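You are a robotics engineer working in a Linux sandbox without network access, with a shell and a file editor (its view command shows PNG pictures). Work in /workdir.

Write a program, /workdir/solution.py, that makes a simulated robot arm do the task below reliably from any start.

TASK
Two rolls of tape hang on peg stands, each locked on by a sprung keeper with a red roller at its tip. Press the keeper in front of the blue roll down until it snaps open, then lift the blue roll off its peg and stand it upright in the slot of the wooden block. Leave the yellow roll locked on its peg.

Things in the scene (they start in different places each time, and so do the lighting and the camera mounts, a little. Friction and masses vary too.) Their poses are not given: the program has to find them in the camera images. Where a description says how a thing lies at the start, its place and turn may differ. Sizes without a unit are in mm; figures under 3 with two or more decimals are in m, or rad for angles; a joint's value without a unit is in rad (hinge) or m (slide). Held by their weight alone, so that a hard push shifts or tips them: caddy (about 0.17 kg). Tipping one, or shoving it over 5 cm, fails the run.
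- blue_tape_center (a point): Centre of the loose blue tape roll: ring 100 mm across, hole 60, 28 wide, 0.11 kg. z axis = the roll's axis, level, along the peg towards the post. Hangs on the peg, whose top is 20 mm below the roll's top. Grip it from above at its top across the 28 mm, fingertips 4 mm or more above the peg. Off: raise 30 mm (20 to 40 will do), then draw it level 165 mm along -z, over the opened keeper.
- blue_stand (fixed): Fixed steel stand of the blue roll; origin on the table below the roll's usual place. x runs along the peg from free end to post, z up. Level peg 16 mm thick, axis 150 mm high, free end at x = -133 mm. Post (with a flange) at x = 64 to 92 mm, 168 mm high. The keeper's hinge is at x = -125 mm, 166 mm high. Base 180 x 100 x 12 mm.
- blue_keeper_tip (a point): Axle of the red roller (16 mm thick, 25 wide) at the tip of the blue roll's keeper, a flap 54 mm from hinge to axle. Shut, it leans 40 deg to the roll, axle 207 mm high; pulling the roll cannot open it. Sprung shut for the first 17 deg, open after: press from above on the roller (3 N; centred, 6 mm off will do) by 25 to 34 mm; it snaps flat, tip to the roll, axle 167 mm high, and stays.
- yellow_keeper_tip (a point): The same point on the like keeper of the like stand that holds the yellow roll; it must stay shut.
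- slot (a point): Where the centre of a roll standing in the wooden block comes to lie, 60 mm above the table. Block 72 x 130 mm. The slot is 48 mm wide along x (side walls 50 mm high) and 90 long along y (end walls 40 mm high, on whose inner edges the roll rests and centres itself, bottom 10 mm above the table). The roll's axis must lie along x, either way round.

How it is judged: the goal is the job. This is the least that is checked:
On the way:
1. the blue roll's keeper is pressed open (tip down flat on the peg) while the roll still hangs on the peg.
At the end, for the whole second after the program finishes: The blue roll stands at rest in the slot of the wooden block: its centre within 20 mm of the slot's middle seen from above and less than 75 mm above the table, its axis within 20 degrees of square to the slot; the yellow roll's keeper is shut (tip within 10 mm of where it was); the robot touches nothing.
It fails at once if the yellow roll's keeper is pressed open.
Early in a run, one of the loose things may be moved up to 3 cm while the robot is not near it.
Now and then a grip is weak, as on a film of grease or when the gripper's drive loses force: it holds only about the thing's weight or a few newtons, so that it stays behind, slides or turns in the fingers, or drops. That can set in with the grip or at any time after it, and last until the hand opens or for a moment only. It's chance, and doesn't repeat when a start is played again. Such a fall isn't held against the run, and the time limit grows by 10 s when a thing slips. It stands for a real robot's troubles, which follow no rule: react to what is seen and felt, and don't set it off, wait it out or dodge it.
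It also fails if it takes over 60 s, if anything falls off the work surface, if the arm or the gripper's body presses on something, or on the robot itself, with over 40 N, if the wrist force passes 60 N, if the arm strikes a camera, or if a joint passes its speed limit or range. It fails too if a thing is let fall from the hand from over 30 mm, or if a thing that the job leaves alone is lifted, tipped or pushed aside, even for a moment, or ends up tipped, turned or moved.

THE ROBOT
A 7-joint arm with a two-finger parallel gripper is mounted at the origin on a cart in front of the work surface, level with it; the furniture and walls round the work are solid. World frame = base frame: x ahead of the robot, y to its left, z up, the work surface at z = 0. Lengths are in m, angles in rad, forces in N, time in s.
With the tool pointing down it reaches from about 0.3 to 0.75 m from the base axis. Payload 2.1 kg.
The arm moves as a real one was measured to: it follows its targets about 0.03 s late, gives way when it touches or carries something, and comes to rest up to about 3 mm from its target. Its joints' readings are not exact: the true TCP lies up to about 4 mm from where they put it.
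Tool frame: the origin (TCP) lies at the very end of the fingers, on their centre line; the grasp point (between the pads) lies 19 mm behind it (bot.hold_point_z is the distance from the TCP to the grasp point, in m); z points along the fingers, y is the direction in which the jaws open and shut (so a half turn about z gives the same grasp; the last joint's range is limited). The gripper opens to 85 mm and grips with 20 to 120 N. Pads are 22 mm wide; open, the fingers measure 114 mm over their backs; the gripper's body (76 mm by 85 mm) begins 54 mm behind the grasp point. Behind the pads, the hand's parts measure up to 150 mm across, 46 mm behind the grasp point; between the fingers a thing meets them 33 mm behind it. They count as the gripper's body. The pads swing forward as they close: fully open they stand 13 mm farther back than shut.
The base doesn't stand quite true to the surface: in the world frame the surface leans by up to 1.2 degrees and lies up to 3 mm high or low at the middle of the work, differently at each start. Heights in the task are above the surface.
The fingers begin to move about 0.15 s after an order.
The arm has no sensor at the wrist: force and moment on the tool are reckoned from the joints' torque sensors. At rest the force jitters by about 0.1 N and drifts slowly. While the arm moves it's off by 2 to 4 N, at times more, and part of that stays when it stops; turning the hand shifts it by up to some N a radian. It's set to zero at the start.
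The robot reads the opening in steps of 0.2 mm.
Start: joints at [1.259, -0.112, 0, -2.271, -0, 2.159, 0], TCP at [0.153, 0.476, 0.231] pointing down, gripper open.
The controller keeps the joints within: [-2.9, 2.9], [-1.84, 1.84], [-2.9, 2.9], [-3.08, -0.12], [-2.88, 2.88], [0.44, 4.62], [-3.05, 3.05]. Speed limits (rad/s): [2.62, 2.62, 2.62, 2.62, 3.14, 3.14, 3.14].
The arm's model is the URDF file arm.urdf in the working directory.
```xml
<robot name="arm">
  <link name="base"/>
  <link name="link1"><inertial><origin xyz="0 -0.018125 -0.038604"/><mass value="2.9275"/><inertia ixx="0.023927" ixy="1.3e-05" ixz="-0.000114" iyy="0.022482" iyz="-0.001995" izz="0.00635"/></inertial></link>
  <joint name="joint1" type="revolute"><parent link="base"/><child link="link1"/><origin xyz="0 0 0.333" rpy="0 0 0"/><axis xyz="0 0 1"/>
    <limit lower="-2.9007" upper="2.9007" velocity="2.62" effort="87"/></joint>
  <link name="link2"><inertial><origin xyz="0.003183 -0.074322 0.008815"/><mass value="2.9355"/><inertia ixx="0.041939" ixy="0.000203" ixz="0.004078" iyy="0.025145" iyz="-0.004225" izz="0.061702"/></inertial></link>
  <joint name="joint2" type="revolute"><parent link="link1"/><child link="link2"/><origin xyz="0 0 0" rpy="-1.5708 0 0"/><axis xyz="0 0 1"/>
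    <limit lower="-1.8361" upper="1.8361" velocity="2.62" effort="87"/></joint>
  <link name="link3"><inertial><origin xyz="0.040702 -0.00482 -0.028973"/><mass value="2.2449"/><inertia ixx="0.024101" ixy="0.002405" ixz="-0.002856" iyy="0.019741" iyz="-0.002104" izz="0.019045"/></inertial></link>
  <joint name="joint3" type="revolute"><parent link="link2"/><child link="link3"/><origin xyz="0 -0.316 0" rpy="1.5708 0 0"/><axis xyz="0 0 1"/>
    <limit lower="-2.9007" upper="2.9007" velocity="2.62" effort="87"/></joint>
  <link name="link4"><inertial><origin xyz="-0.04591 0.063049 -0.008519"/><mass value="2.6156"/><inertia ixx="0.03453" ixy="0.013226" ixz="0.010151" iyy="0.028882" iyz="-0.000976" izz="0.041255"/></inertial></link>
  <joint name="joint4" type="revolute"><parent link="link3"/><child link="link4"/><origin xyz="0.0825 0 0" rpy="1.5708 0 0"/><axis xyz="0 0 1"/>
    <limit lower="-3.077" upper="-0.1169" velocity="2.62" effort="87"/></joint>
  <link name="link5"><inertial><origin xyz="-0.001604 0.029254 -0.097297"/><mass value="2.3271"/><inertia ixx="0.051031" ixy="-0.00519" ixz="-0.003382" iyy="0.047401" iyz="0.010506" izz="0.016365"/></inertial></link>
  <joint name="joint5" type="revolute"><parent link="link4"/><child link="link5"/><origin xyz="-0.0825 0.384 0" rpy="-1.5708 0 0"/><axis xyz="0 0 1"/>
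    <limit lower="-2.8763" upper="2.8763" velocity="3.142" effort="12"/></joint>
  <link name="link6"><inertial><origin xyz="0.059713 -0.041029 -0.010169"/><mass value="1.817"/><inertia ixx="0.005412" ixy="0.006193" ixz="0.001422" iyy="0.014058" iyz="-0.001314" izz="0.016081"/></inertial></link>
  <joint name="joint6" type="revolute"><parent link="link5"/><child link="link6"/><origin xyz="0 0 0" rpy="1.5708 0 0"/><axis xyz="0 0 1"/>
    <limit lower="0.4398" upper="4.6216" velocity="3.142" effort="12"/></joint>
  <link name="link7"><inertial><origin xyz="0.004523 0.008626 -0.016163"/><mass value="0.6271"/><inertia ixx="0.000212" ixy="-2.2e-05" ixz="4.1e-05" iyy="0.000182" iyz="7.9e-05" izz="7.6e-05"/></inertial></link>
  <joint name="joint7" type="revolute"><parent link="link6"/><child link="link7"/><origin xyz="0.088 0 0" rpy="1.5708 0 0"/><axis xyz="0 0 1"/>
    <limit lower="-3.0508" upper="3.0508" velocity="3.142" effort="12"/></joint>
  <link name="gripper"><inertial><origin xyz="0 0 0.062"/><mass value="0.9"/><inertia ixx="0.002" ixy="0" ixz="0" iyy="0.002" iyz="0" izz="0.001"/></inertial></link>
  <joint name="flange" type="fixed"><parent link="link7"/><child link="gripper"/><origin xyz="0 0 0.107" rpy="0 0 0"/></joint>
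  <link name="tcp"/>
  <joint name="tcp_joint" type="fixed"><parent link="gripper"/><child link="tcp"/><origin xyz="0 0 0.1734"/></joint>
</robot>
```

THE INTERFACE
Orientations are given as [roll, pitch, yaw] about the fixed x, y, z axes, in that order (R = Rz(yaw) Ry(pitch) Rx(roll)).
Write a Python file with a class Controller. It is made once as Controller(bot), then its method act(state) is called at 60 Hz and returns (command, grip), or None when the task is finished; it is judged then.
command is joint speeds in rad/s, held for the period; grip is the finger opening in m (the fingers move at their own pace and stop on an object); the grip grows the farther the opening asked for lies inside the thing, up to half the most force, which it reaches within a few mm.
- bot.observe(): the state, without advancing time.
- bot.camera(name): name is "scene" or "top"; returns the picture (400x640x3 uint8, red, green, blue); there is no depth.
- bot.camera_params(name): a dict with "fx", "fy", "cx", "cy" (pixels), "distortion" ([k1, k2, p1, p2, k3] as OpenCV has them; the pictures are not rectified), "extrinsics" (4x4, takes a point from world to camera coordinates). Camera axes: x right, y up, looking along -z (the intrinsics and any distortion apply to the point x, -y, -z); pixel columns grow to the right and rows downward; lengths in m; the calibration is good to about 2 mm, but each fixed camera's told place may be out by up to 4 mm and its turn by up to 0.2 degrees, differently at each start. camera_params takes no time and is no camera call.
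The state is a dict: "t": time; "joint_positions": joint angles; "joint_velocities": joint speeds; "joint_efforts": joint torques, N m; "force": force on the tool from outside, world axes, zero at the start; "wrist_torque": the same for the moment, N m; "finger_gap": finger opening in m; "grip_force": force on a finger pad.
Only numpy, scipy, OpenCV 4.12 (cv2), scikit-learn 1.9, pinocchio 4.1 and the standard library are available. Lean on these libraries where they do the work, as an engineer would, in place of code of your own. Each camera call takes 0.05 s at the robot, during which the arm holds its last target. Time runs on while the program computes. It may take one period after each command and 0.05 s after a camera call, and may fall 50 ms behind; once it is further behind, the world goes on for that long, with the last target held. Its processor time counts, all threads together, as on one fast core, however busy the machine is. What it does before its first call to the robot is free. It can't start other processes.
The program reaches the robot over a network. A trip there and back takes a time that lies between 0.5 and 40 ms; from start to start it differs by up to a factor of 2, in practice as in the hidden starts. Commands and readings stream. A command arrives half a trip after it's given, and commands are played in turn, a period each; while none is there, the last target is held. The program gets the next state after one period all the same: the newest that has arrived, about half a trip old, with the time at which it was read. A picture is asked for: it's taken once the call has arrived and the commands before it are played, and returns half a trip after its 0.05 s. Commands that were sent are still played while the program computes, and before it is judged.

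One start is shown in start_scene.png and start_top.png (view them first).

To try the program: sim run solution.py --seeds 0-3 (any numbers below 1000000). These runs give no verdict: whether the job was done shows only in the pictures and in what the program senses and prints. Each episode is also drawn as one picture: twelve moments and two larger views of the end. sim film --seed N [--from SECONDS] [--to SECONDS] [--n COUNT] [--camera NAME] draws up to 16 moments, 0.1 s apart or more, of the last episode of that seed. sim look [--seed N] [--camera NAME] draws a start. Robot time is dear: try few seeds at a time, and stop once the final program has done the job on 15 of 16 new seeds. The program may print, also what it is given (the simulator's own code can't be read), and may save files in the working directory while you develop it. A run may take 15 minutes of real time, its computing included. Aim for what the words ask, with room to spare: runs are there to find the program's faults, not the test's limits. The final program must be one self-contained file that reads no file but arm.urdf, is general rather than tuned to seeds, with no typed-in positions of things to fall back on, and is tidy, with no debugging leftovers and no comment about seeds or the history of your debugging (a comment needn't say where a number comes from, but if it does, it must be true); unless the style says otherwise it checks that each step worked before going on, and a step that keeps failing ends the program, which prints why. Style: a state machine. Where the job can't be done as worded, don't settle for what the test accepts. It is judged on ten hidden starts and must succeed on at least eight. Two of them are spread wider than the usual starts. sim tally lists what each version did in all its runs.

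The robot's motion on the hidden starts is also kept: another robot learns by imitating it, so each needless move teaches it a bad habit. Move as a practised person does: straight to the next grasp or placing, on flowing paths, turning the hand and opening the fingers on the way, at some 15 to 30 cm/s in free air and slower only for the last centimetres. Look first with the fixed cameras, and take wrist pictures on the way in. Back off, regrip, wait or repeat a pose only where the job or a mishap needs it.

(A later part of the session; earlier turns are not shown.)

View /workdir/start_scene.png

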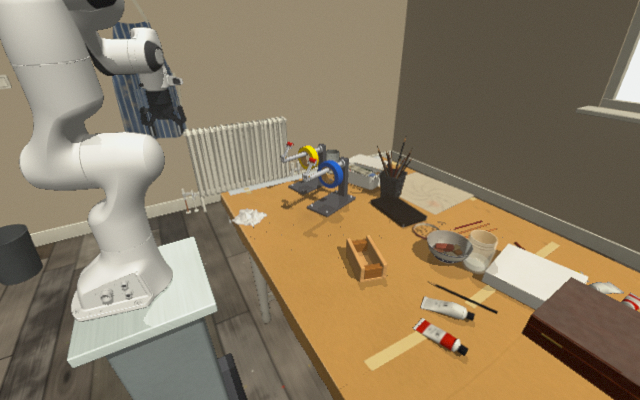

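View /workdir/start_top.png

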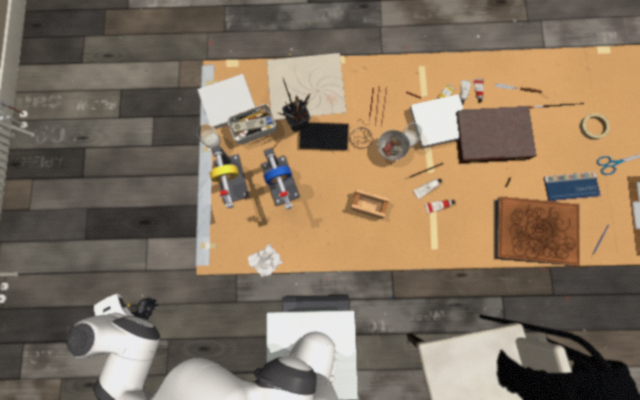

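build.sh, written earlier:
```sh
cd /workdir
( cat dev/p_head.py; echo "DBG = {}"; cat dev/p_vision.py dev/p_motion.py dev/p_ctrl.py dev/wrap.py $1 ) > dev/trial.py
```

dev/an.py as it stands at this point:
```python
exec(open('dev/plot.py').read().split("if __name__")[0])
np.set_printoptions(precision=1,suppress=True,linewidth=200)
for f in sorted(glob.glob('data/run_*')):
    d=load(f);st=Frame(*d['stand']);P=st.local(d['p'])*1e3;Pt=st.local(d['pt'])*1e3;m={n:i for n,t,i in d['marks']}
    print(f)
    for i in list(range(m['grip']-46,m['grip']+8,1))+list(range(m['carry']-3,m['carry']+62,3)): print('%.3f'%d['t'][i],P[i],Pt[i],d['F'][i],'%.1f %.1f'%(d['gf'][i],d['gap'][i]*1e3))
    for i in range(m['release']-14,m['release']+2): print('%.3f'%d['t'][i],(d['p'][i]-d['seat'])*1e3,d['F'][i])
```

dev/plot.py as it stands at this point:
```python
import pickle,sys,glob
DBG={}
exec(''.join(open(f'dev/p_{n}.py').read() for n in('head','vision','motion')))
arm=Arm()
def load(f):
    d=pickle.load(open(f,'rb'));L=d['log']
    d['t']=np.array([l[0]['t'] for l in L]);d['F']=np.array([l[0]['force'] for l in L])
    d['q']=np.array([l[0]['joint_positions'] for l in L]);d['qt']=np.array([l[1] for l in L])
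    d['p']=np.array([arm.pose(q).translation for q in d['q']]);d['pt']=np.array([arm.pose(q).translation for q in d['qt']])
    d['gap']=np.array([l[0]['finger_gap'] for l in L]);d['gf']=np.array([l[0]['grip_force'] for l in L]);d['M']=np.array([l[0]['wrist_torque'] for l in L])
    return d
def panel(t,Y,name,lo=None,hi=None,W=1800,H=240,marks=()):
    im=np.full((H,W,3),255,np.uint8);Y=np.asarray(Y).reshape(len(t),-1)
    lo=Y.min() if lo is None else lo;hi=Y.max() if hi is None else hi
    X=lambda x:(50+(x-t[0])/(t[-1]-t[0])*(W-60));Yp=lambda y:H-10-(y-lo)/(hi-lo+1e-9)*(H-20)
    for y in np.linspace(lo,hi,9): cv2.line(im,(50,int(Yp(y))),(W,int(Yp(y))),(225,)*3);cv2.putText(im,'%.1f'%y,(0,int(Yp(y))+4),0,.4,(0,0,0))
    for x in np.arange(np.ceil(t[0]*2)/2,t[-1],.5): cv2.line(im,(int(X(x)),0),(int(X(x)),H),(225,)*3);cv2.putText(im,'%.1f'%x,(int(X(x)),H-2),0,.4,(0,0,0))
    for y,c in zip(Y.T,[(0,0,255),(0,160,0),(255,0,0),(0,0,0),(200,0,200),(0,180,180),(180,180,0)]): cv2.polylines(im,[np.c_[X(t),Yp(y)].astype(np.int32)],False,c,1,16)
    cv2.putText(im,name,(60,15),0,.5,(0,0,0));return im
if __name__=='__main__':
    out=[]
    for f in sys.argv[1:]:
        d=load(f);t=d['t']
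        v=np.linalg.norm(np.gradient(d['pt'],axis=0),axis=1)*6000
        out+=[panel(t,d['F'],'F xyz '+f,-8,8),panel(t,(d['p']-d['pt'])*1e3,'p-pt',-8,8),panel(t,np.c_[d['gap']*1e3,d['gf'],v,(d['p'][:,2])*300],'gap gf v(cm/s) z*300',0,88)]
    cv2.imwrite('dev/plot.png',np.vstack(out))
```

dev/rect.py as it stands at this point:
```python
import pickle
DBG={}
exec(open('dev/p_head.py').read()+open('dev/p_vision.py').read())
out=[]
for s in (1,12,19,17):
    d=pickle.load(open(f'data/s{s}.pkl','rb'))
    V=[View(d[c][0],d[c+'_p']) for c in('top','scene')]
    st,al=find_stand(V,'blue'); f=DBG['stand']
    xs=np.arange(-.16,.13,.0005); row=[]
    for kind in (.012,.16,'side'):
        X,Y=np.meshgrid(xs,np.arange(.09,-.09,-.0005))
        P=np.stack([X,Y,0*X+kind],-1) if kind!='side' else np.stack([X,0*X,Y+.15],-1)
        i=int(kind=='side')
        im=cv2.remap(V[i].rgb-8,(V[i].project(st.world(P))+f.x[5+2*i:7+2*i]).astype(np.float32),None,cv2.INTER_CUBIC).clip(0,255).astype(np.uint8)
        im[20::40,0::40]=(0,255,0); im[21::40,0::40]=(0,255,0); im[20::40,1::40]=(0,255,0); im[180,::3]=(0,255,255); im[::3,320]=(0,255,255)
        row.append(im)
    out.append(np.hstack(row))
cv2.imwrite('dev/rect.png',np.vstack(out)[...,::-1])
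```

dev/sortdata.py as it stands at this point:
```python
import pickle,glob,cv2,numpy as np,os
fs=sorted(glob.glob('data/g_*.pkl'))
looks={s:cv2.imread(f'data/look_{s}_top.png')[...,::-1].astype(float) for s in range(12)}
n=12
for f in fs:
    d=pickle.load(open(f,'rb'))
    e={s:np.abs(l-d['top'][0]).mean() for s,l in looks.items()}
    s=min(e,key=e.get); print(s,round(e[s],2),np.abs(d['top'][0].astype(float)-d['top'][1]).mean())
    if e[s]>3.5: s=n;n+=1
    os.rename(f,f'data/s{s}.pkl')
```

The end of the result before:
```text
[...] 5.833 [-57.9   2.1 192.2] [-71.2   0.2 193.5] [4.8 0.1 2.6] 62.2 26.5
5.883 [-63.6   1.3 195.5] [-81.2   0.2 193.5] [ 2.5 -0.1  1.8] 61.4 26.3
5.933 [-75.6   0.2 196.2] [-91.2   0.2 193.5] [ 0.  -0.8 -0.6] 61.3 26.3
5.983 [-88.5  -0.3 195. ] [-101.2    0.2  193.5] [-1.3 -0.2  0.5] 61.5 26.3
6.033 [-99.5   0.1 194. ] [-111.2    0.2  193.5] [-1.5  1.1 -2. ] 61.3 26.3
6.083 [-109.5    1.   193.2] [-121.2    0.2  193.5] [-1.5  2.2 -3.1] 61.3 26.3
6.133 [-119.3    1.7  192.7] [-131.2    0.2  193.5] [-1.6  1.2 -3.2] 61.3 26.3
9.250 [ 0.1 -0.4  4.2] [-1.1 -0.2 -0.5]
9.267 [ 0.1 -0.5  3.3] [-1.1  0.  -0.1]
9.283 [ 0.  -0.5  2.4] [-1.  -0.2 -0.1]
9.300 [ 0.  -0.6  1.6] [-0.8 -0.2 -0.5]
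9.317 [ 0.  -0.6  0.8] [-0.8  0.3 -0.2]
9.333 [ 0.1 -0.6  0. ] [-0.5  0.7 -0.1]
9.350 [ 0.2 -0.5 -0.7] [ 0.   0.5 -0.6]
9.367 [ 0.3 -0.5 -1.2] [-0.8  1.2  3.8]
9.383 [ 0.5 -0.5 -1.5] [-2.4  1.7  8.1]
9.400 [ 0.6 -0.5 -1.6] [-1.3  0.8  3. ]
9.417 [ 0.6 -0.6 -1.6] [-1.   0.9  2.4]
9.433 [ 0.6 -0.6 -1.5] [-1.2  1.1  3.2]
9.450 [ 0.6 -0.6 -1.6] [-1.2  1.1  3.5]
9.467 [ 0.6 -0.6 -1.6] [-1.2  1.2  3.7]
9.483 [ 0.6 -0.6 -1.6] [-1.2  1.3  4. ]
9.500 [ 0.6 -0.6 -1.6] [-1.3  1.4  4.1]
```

```bash
cd /workdir; cat > dev/pv.py <<'E'
exec(open('dev/plot.py').read().split("if __name__")[0])
rows=[]
for f in sys.argv[1:]:
    d=load(f);st=Frame(*d['stand']);row=[]
    for t,n,im,p in d['pics']:
        if n!='scene':continue
        v=View(im,p);u=np.round(v.project(st.world([-.07,0,.18])));h=28;z=8
        c=cv2.resize(cv2.getRectSubPix(im,(2*h+1,)*2,tuple(u)),None,fx=z,fy=z,interpolation=cv2.INTER_CUBIC)
        for P in [keeper_tip(np.radians(a)) for a in (40,57,73,89)]+[HINGE]:
            cv2.circle(c,tuple(np.round((v.project(st.world(P))-u+h+.5)*z).astype(int).tolist()),2,(0,255,0),-1)
        cv2.putText(c,'%.2f'%t,(5,20),0,.6,(255,255,255));row.append(c)
    rows.append(np.hstack((row+[0*c]*4)[:4]))
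cv2.imwrite('dev/pv.png',np.vstack(rows)[...,::-1])
E
python3 dev/pv.py data/run_*
```

View /workdir/dev/pv.png

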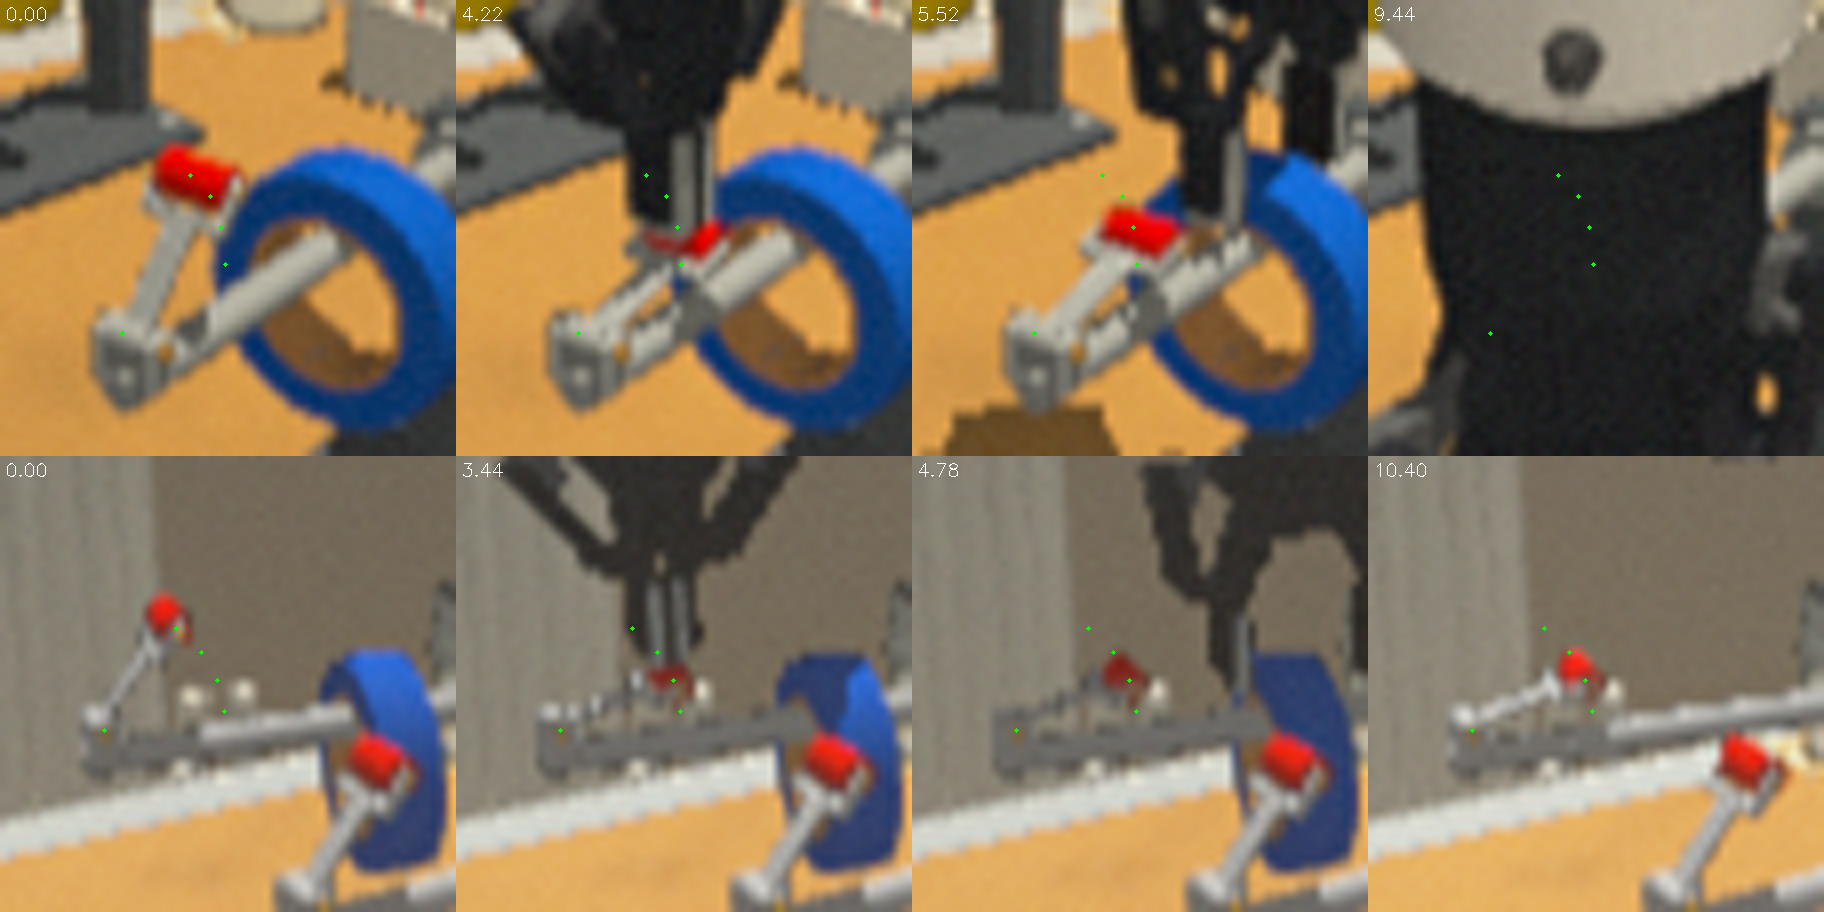

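```bash
cd /workdir; mkdir -p data/old; mv data/run_* data/old; cat > dev/probe.py <<'E'

class Controller(Controller):
    def press(self):
        top = tool_pose(self.stand.world(keeper_tip(KEEPER_SHUT)) + ROLLER_RADIUS * UP, self.stand.x)
        above = shifted(top, 0.045 * UP)
        self.gap = PRESS_GAP
        at=lambda x,z: shifted(top, x*self.stand.x - z*UP)
        yield from self.move([Leg(above, FAST, 0.035), Leg(shifted(top, 0.010 * UP), BRISK), Leg(at(0,.005), SLOW, 0.004), Leg(at(.014,.022), SLOW)])
        yield from self.wait(.3)
        self.look('scene')
        f0=self.state['force'][2]
        DBG['mark']('deep')
        yield from self.move([Leg(at(.017,.046), .012)], lambda: self.state['force'][2]-f0>12)
        yield from self.wait(.3)
        self.look('scene')
        yield from self.move([Leg(at(.017,.01), .04)])
        yield from self.wait(.5)
        self.look('scene')
E
sh dev/build.sh dev/probe.py; sim run dev/trial.py --seeds 1 | grep -v Frame; python3 dev/pv.py data/run_*; python3 - <<'E'
exec(open('dev/plot.py').read().split("if __name__")[0])
np.set_printoptions(precision=1,suppress=True,linewidth=200)
for f in sorted(glob.glob('data/run_*')):
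    d=load(f);st=Frame(*d['stand']);P=st.local(d['p'])*1e3;Pt=st.local(d['pt'])*1e3;m={n:i for n,t,i in d['marks']}
    for i in range(m['deep']-70,len(P)-40,4): print('%.3f'%d['t'][i],P[i],Pt[i],d['F'][i],'%.1f %.1f'%(d['gf'][i],d['gap'][i]*1e3))
E
```

View /workdir/dev/pv.png

```text
seed 1: ran (9.02 s, 0.21 s of it while the program computed)
  peaks (forces smoothed over 0.04 s; joint_speed as a share of its limit): {'wrist_N': 10.78, 'joint_speed': 0.33}
  printed:
    Done: the blue roll stands in the slot.
    [('survey', 0.0), ('press', 0.33), ('deep', 4.6)] end 7.67
    data/run_221826093_55_-10.pkl
seed 1 drawn, picture: /workdir/pics/film_27_1.png
1 run
3.433 [-89.5  -0.1 219.3] [-90.5   0.  218.1] [1.3 3.9 0.6] 0.0 1.9
3.500 [-90.   -0.6 219. ] [-90.4   0.  215.4] [1.6 3.7 0.6] 0.0 1.9
3.567 [-90.5  -0.9 217.2] [-90.2   0.  212.8] [1.7 3.7 0.5] 0.0 1.9
3.633 [-90.2  -0.9 214.4] [-89.5   0.  210.2] [1.6 3.9 3.1] 1.9 1.9
3.700 [-88.5  -0.9 212.2] [-88.2   0.  207.9] [1.6 4.4 2.2] 1.5 1.9
3.767 [-87.2  -0.8 209.7] [-86.5  -0.  205.8] [1.7 4.6 0.7] 1.0 1.9
3.833 [-85.8  -0.8 206.9] [-84.8  -0.  203.8] [ 1.5  4.7 -0.6] 0.5 1.9
3.900 [-84.3  -0.7 204.1] [-83.1  -0.  201.8] [ 1.3  4.4 -0.4] 0.1 1.9
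3.967 [-82.9  -0.6 201.4] [-81.4  -0.  199.7] [ 1.5  4.5 -0.6] 0.0 1.9
4.033 [-81.2  -0.6 199.3] [-79.7  -0.  197.7] [ 0.9  4.7 -0.7] 0.0 1.9
4.100 [-79.5  -0.8 197.5] [-78.   -0.  195.7] [ 1.1  4.7 -1.3] 0.0 1.9
4.167 [-77.7  -0.7 195.8] [-76.8  -0.1 194.3] [ 1.3  4.6 -1. ] 0.0 1.9
4.233 [-76.3  -0.6 194.2] [-76.1  -0.1 193.5] [ 1.6  4.1 -1.4] 0.0 1.9
4.300 [-75.4  -0.5 193.3] [-76.   -0.1 193.4] [ 1.3  4.6 -1.2] 0.0 1.9
4.367 [-75.3  -0.5 193.2] [-76.   -0.1 193.4] [ 0.9  4.6 -1. ] 0.0 1.9
4.433 [-75.3  -1.  193.5] [-76.   -0.1 193.4] [ 0.9  4.2 -1.1] 0.0 1.9
4.500 [-75.4  -1.3 193.6] [-76.   -0.1 193.4] [ 1.   3.9 -1. ] 0.0 1.9
4.567 [-75.4  -1.3 193.6] [-76.   -0.1 193.4] [ 0.9  4.1 -1.3] 0.0 1.9
4.683 [-75.4  -1.3 193.6] [-76.   -0.1 193.2] [ 0.9  4.2 -1.3] 0.0 1.9
4.750 [-75.4  -1.3 193.6] [-76.   -0.1 192.9] [ 0.9  4.2 -1.2] 0.0 1.9
4.817 [-75.3  -1.2 193.6] [-75.9  -0.1 192.5] [ 1.   4.2 -1.2] 0.0 1.9
4.883 [-75.3  -1.1 193.6] [-75.8  -0.1 192.1] [ 1.   3.9 -0.9] 0.0 1.9
4.950 [-75.3  -0.8 193.4] [-75.8  -0.1 191.6] [ 1.   3.7 -1. ] 0.0 1.9
5.017 [-75.4  -0.7 192.9] [-75.7  -0.1 190.8] [ 1.   3.7 -0.7] 0.0 1.9
5.083 [-75.3  -0.7 192.1] [-75.5  -0.1 190. ] [ 0.9  3.9 -0.7] 0.0 1.9
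5.150 [-75.2  -0.8 191.1] [-75.4  -0.1 189.2] [ 1.2  4.  -0.2] 0.0 1.9
5.217 [-75.   -0.8 190.2] [-75.3  -0.1 188.4] [ 1.3  4.3 -0.1] 0.0 1.9
5.283 [-74.9  -0.8 189.4] [-75.2  -0.1 187.6] [ 1.3  4.5 -0.2] 0.0 1.9
5.350 [-74.7  -0.8 188.7] [-75.1  -0.1 186.9] [1.3 4.3 0.1] 0.0 1.9
5.417 [-74.6  -0.8 188. ] [-75.   -0.1 186.1] [1.4 4.2 0.3] 0.0 1.9
5.483 [-74.4  -0.8 187.3] [-74.9  -0.1 185.3] [0.9 4.3 1.7] 0.8 1.9
5.550 [-73.9  -0.8 187. ] [-74.8  -0.1 184.5] [1.2 4.3 3. ] 1.3 1.9
5.617 [-73.5  -0.8 186.8] [-74.6  -0.1 183.7] [0.7 4.4 4.2] 1.9 1.9
5.683 [-73.2  -0.8 186.5] [-74.5  -0.1 182.9] [0.5 4.6 5.7] 2.6 1.9
5.750 [-72.8  -0.8 186.2] [-74.4  -0.1 182.1] [0.8 4.5 5.4] 2.2 1.9
5.817 [-72.5  -0.8 185.7] [-74.3  -0.1 181.3] [0.7 4.5 7.5] 3.4 1.9
5.883 [-71.9  -0.8 185.4] [-74.2  -0.1 180.5] [0.6 4.9 9.1] 4.4 1.9
5.950 [-71.3  -0.8 185.1] [-74.1  -0.1 179.7] [ 0.1  5.3 10.6] 5.1 1.9
6.017 [-71.1  -0.8 184.7] [-74.   -0.1 179.3] [-0.4  5.5 11.8] 5.8 1.9
6.083 [-70.9  -0.9 184.6] [-74.   -0.1 179.3] [-0.2  5.1 11.3] 5.3 1.9
6.150 [-70.9  -0.9 184.7] [-74.   -0.1 179.3] [-0.4  5.5 11.2] 5.3 1.9
6.217 [-70.9  -0.9 184.7] [-74.   -0.1 179.3] [-0.4  5.4 11.2] 5.3 1.9
6.283 [-70.9  -0.9 184.7] [-74.   -0.1 179.3] [-0.4  5.4 11.1] 5.3 1.9
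6.408 [-70.9  -0.9 184.7] [-74.   -0.1 180. ] [-0.6  5.4 11. ] 5.2 1.9
6.475 [-70.7  -1.  184.9] [-73.9  -0.1 181.8] [-0.7  5.8 10. ] 4.8 1.9
6.542 [-70.6  -0.9 185.4] [-73.9  -0.1 184.4] [-0.3  5.2  7.6] 3.8 1.9
6.608 [-70.9  -0.9 186.6] [-73.8  -0.1 187. ] [0.5 5.  3.8] 1.9 1.9
6.675 [-71.7  -1.  187.9] [-73.7  -0.1 189.7] [1.2 4.3 0.4] 0.0 1.9
6.742 [-72.3  -1.4 189.6] [-73.6  -0.1 192.4] [1.1 3.8 0.2] 0.0 1.9
6.808 [-72.1  -1.4 192.3] [-73.6  -0.1 195. ] [1.7 4.2 0.3] 0.0 1.9
6.875 [-71.8  -1.3 195.4] [-73.5  -0.  197.7] [1.8 4.4 0.3] 0.0 1.9
6.942 [-71.7  -1.2 198.5] [-73.4  -0.  200.4] [2.4 4.5 0.4] 0.0 1.9
7.008 [-71.6  -1.2 201.1] [-73.3  -0.  202.9] [2.7 4.1 0.6] 0.0 1.9
```

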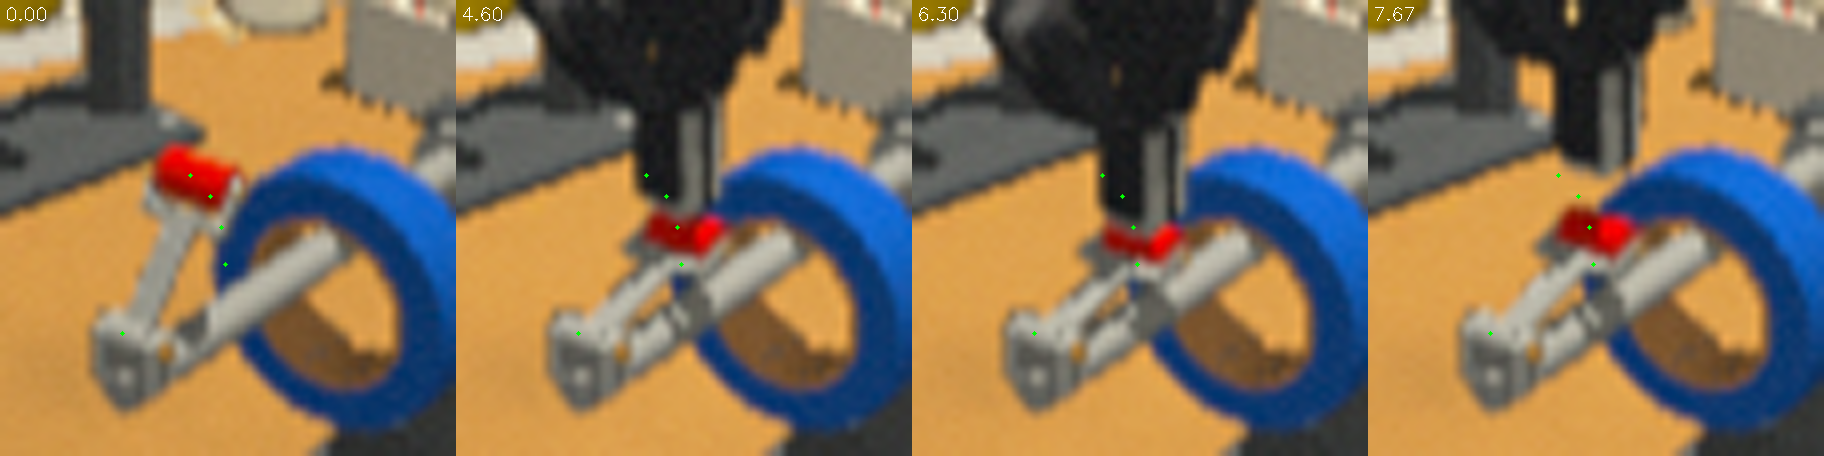

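```bash
cd /workdir; mv data/run_* data/old; sed -i 's/at(.017,.046), .012/at(.015,.060), .02/; s/f0>12/f0>30/; s/^        f0=/        global BUMP_FORCE; BUMP_FORCE=35\n        f0=/' dev/probe.py
sh dev/build.sh dev/probe.py; sim run dev/trial.py --seeds 19 | grep -v Frame; python3 dev/pv.py data/run_*; python3 - <<'E'
exec(open('dev/plot.py').read().split("if __name__")[0])
np.set_printoptions(precision=1,suppress=True,linewidth=200)
for f in sorted(glob.glob('data/run_*')):
    d=load(f);st=Frame(*d['stand']);P=st.local(d['p'])*1e3;Pt=st.local(d['pt'])*1e3;m={n:i for n,t,i in d['marks']}
    for i in range(m['deep']-70,len(P)-50,5): print('%.3f'%d['t'][i],P[i],Pt[i],d['F'][i],'%.1f %.1f'%(d['gf'][i],d['gap'][i]*1e3))
E
```

View /workdir/dev/pv.png

```text
seed 19: ran (2.4 s, 0.6 s of it while the program computed)
  peaks (forces smoothed over 0.04 s; joint_speed as a share of its limit): {'wrist_N': 0.04, 'joint_speed': 0.0}
  printed:
    0.3 s: the yellow stand was not found.
    0.5 s: the yellow stand was not found.
    0.8 s: the yellow stand was not found.
    Stopped in state 'survey': the yellow stand was not found, 4 times.
    [('survey', 0.0), ('survey', 0.28), ('survey', 0.54), ('survey', 0.82)] end 1.10
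    data/run_221858533_x.pkl
seed 19 drawn, picture: /workdir/pics/film_28_19.png
1 run
Traceback (most recent call last):
  File "/workdir/dev/pv.py", line 4, in <module>
    d=load(f);st=Frame(*d['stand']);row=[]
                 ~~~~~^^^^^^^^^^^^^
TypeError: __main__.Frame() argument after * must be an iterable, not NoneType
Traceback (most recent call last):
  File "<stdin>", line 4, in <module>
TypeError: __main__.Frame() argument after * must be an iterable, not NoneType
```

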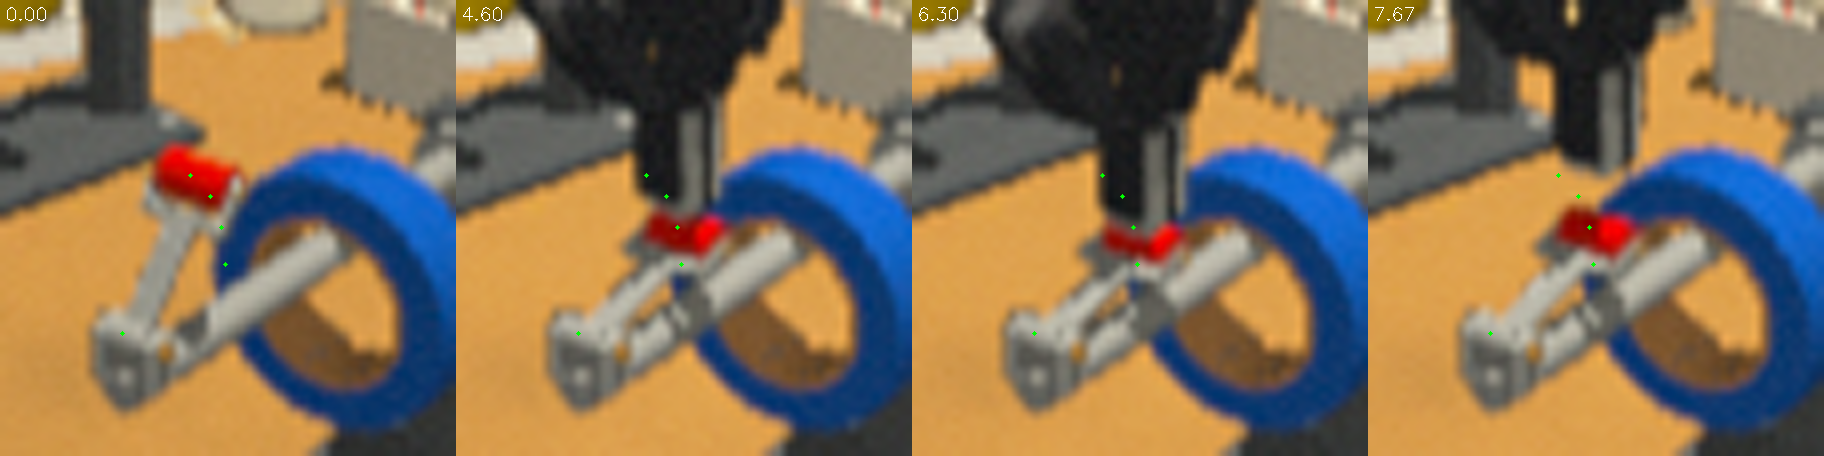

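```bash
cd /workdir; mv data/run_* data/old; cat > dev/ty.py <<'E'
import pickle
DBG={}
exec(open('dev/p_head.py').read()+open('dev/p_vision.py').read())
np.set_printoptions(precision=2,suppress=True,linewidth=200)
T=[]
for s in range(24):
    d=pickle.load(open(f'data/s{s}.pkl','rb'))
    V=[View(d[c][0],d[c+'_p']) for c in('top','scene')]
    y=find_stand(V,'yellow');v=V[0]
    g=lambda p:cv2.getRectSubPix(v.rgb,(1,1),tuple(v.project(y[0].world(p))))[0,0]
    r,gg,b=cv2.split(v.rgb);wood=r>1.5*b;tab=np.median(v.rgb[wood&(r>np.median(r[wood]))],0)
    print(s,g([y[1],0,.178]),g([y[1],.03,.168]),tab,[b.area for b in v.blobs('yellow',60)][:6],[b.area for b in v.blobs('blue',60)][:4],[b.area for b in v.blobs('red',4)])
    m=(v.rgb/2).astype(np.uint8); m[v.colours['yellow']>0]=(255,255,0);m[v.colours['red']>0]=(255,0,0)
    T.append(m[110:270,180:460])
cv2.imwrite('dev/ty.png',np.vstack([np.hstack(T[i*6:i*6+6]) for i in range(4)])[...,::-1])
E
python3 dev/ty.py
```

View /workdir/dev/ty.png

```text
0 [255.88 238.75  90.76] [245.23 221.49  77.46] [222. 172. 115.] [np.int32(243), np.int32(68)] [np.int32(258)] [np.int32(30), np.int32(23), np.int32(23), np.int32(20), np.int32(12), np.int32(5)]
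1 [249.92 234.47  86.33] [231.31 194.27  69.79] [221. 167. 108.] [np.int32(257), np.int32(63)] [np.int32(243)] [np.int32(30), np.int32(29), np.int32(28), np.int32(20), np.int32(16), np.int32(6)]
2 [254.   237.25  89.23] [251.65 227.31  78.68] [227. 175. 115.] [np.int32(220)] [np.int32(237)] [np.int32(28), np.int32(21), np.int32(20), np.int32(18), np.int32(16)]
3 [252.52 227.89  87.5 ] [221.52 181.64  64.57] [224. 174. 118.] [np.int32(192)] [np.int32(260)] [np.int32(27), np.int32(26), np.int32(22), np.int32(20), np.int32(17), np.int32(5)]
4 [236.05 239.05  85.73] [235.18 212.39  73.54] [237. 199. 130.] [np.int32(255)] [np.int32(272)] [np.int32(29), np.int32(29), np.int32(27), np.int32(21), np.int32(16)]
5 [233.72 236.72  89.33] [226.02 192.24  66.19] [233. 193. 124.] [np.int32(228), np.int32(86)] [np.int32(242), np.int32(100)] [np.int32(28), np.int32(23), np.int32(23), np.int32(18), np.int32(13)]
6 [216.95 212.13  88.42] [214.12 187.24  70.88] [217. 172. 116.] [np.int32(193)] [np.int32(213)] [np.int32(26), np.int32(20), np.int32(19), np.int32(17), np.int32(12)]
7 [226.85 225.85  82.01] [215.6  182.51  63.11] [215. 166. 110.] [np.int32(268)] [np.int32(272)] [np.int32(28), np.int32(27), np.int32(26), np.int32(20), np.int32(15)]
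8 [239.63 244.    95.65] [238.41 224.64  78.39] [239. 198. 126.] [np.int32(240), np.int32(163), np.int32(100), np.int32(97)] [np.int32(259), np.int32(239)] [np.int32(30), np.int32(23), np.int32(23), np.int32(20), np.int32(13)]
9 [239.66 235.43  89.21] [231.37 192.66  66.89] [236. 185. 122.] [np.int32(210)] [np.int32(240)] [np.int32(31), np.int32(24), np.int32(24), np.int32(20), np.int32(16)]
10 [257.47 246.05  96.69] [237.57 208.51  76.76] [230. 177. 118.] [np.int32(217)] [np.int32(218)] [np.int32(25), np.int32(21), np.int32(19), np.int32(17), np.int32(16), np.int32(7)]
11 [252.   236.2   84.71] [251.03 232.86  81.67] [210. 162. 109.] [np.int32(254)] [np.int32(244)] [np.int32(31), np.int32(21), np.int32(21), np.int32(21), np.int32(16), np.int32(8)]
12 [243.58 243.    91.15] [239.75 215.96  74.51] [232. 183. 123.] [np.int32(239)] [np.int32(240)] [np.int32(28), np.int32(20), np.int32(19), np.int32(17), np.int32(15), np.int32(5)]
13 [254.   238.22 100.79] [234.42 196.14  76.3 ] [222. 174. 117.] [np.int32(149)] [np.int32(234)] [np.int32(25), np.int32(20), np.int32(20), np.int32(17), np.int32(12)]
14 [253.97 223.89  80.26] [216.05 172.83  64.79] [229. 176. 117.] [np.int32(143)] [np.int32(271)] [np.int32(32), np.int32(26), np.int32(22), np.int32(20), np.int32(15), np.int32(7)]
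15 [237.35 236.58 107.7 ] [236.22 219.61  81.53] [238. 201. 132.] [np.int32(238)] [np.int32(228)] [np.int32(22), np.int32(20), np.int32(19), np.int32(16), np.int32(10)]
16 [227.38 214.3   80.83] [209.51 171.79  64.06] [207. 154.  99.] [np.int32(181)] [np.int32(210)] [np.int32(30), np.int32(27), np.int32(26), np.int32(21), np.int32(15)]
17 [235.57 237.89 108.56] [234.71 207.81  83.04] [239. 194. 127.] [np.int32(259)] [np.int32(256)] [np.int32(30), np.int32(23), np.int32(23), np.int32(18), np.int32(12), np.int32(5)]
18 [254.48 231.08  85.04] [232.9  195.69  69.62] [215. 165. 108.] [np.int32(205)] [np.int32(254)] [np.int32(28), np.int32(21), np.int32(21), np.int32(19), np.int32(13)]
19 [238.   201.13  77.1 ] [199.24 159.69  65.15] [215. 165. 110.] [np.int32(60)] [np.int32(215)] [np.int32(26), np.int32(21), np.int32(20), np.int32(19), np.int32(16), np.int32(5)]
20 [235.6  202.85  71.32] [158.66 133.02  47.51] [195. 151. 102.] [np.int32(247)] [np.int32(259)] [np.int32(23), np.int32(21), np.int32(8)]
21 [235.73 220.09  85.69] [199.3  160.03  65.54] [221. 171. 116.] [np.int32(117)] [np.int32(209)] [np.int32(26), np.int32(23), np.int32(18), np.int32(17), np.int32(13), np.int32(6)]
22 [242.41 243.85  91.66] [241.08 219.11  75.8 ] [242. 198. 130.] [np.int32(219)] [np.int32(254)] [np.int32(29), np.int32(24), np.int32(20), np.int32(19), np.int32(15), np.int32(5)]
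23 [240.47 205.35  71.7 ] [244.33 222.04  76.83] [199. 150.  98.] [np.int32(218)] [np.int32(251)] [np.int32(27), np.int32(26), np.int32(24), np.int32(22), np.int32(17), np.int32(6)]
```

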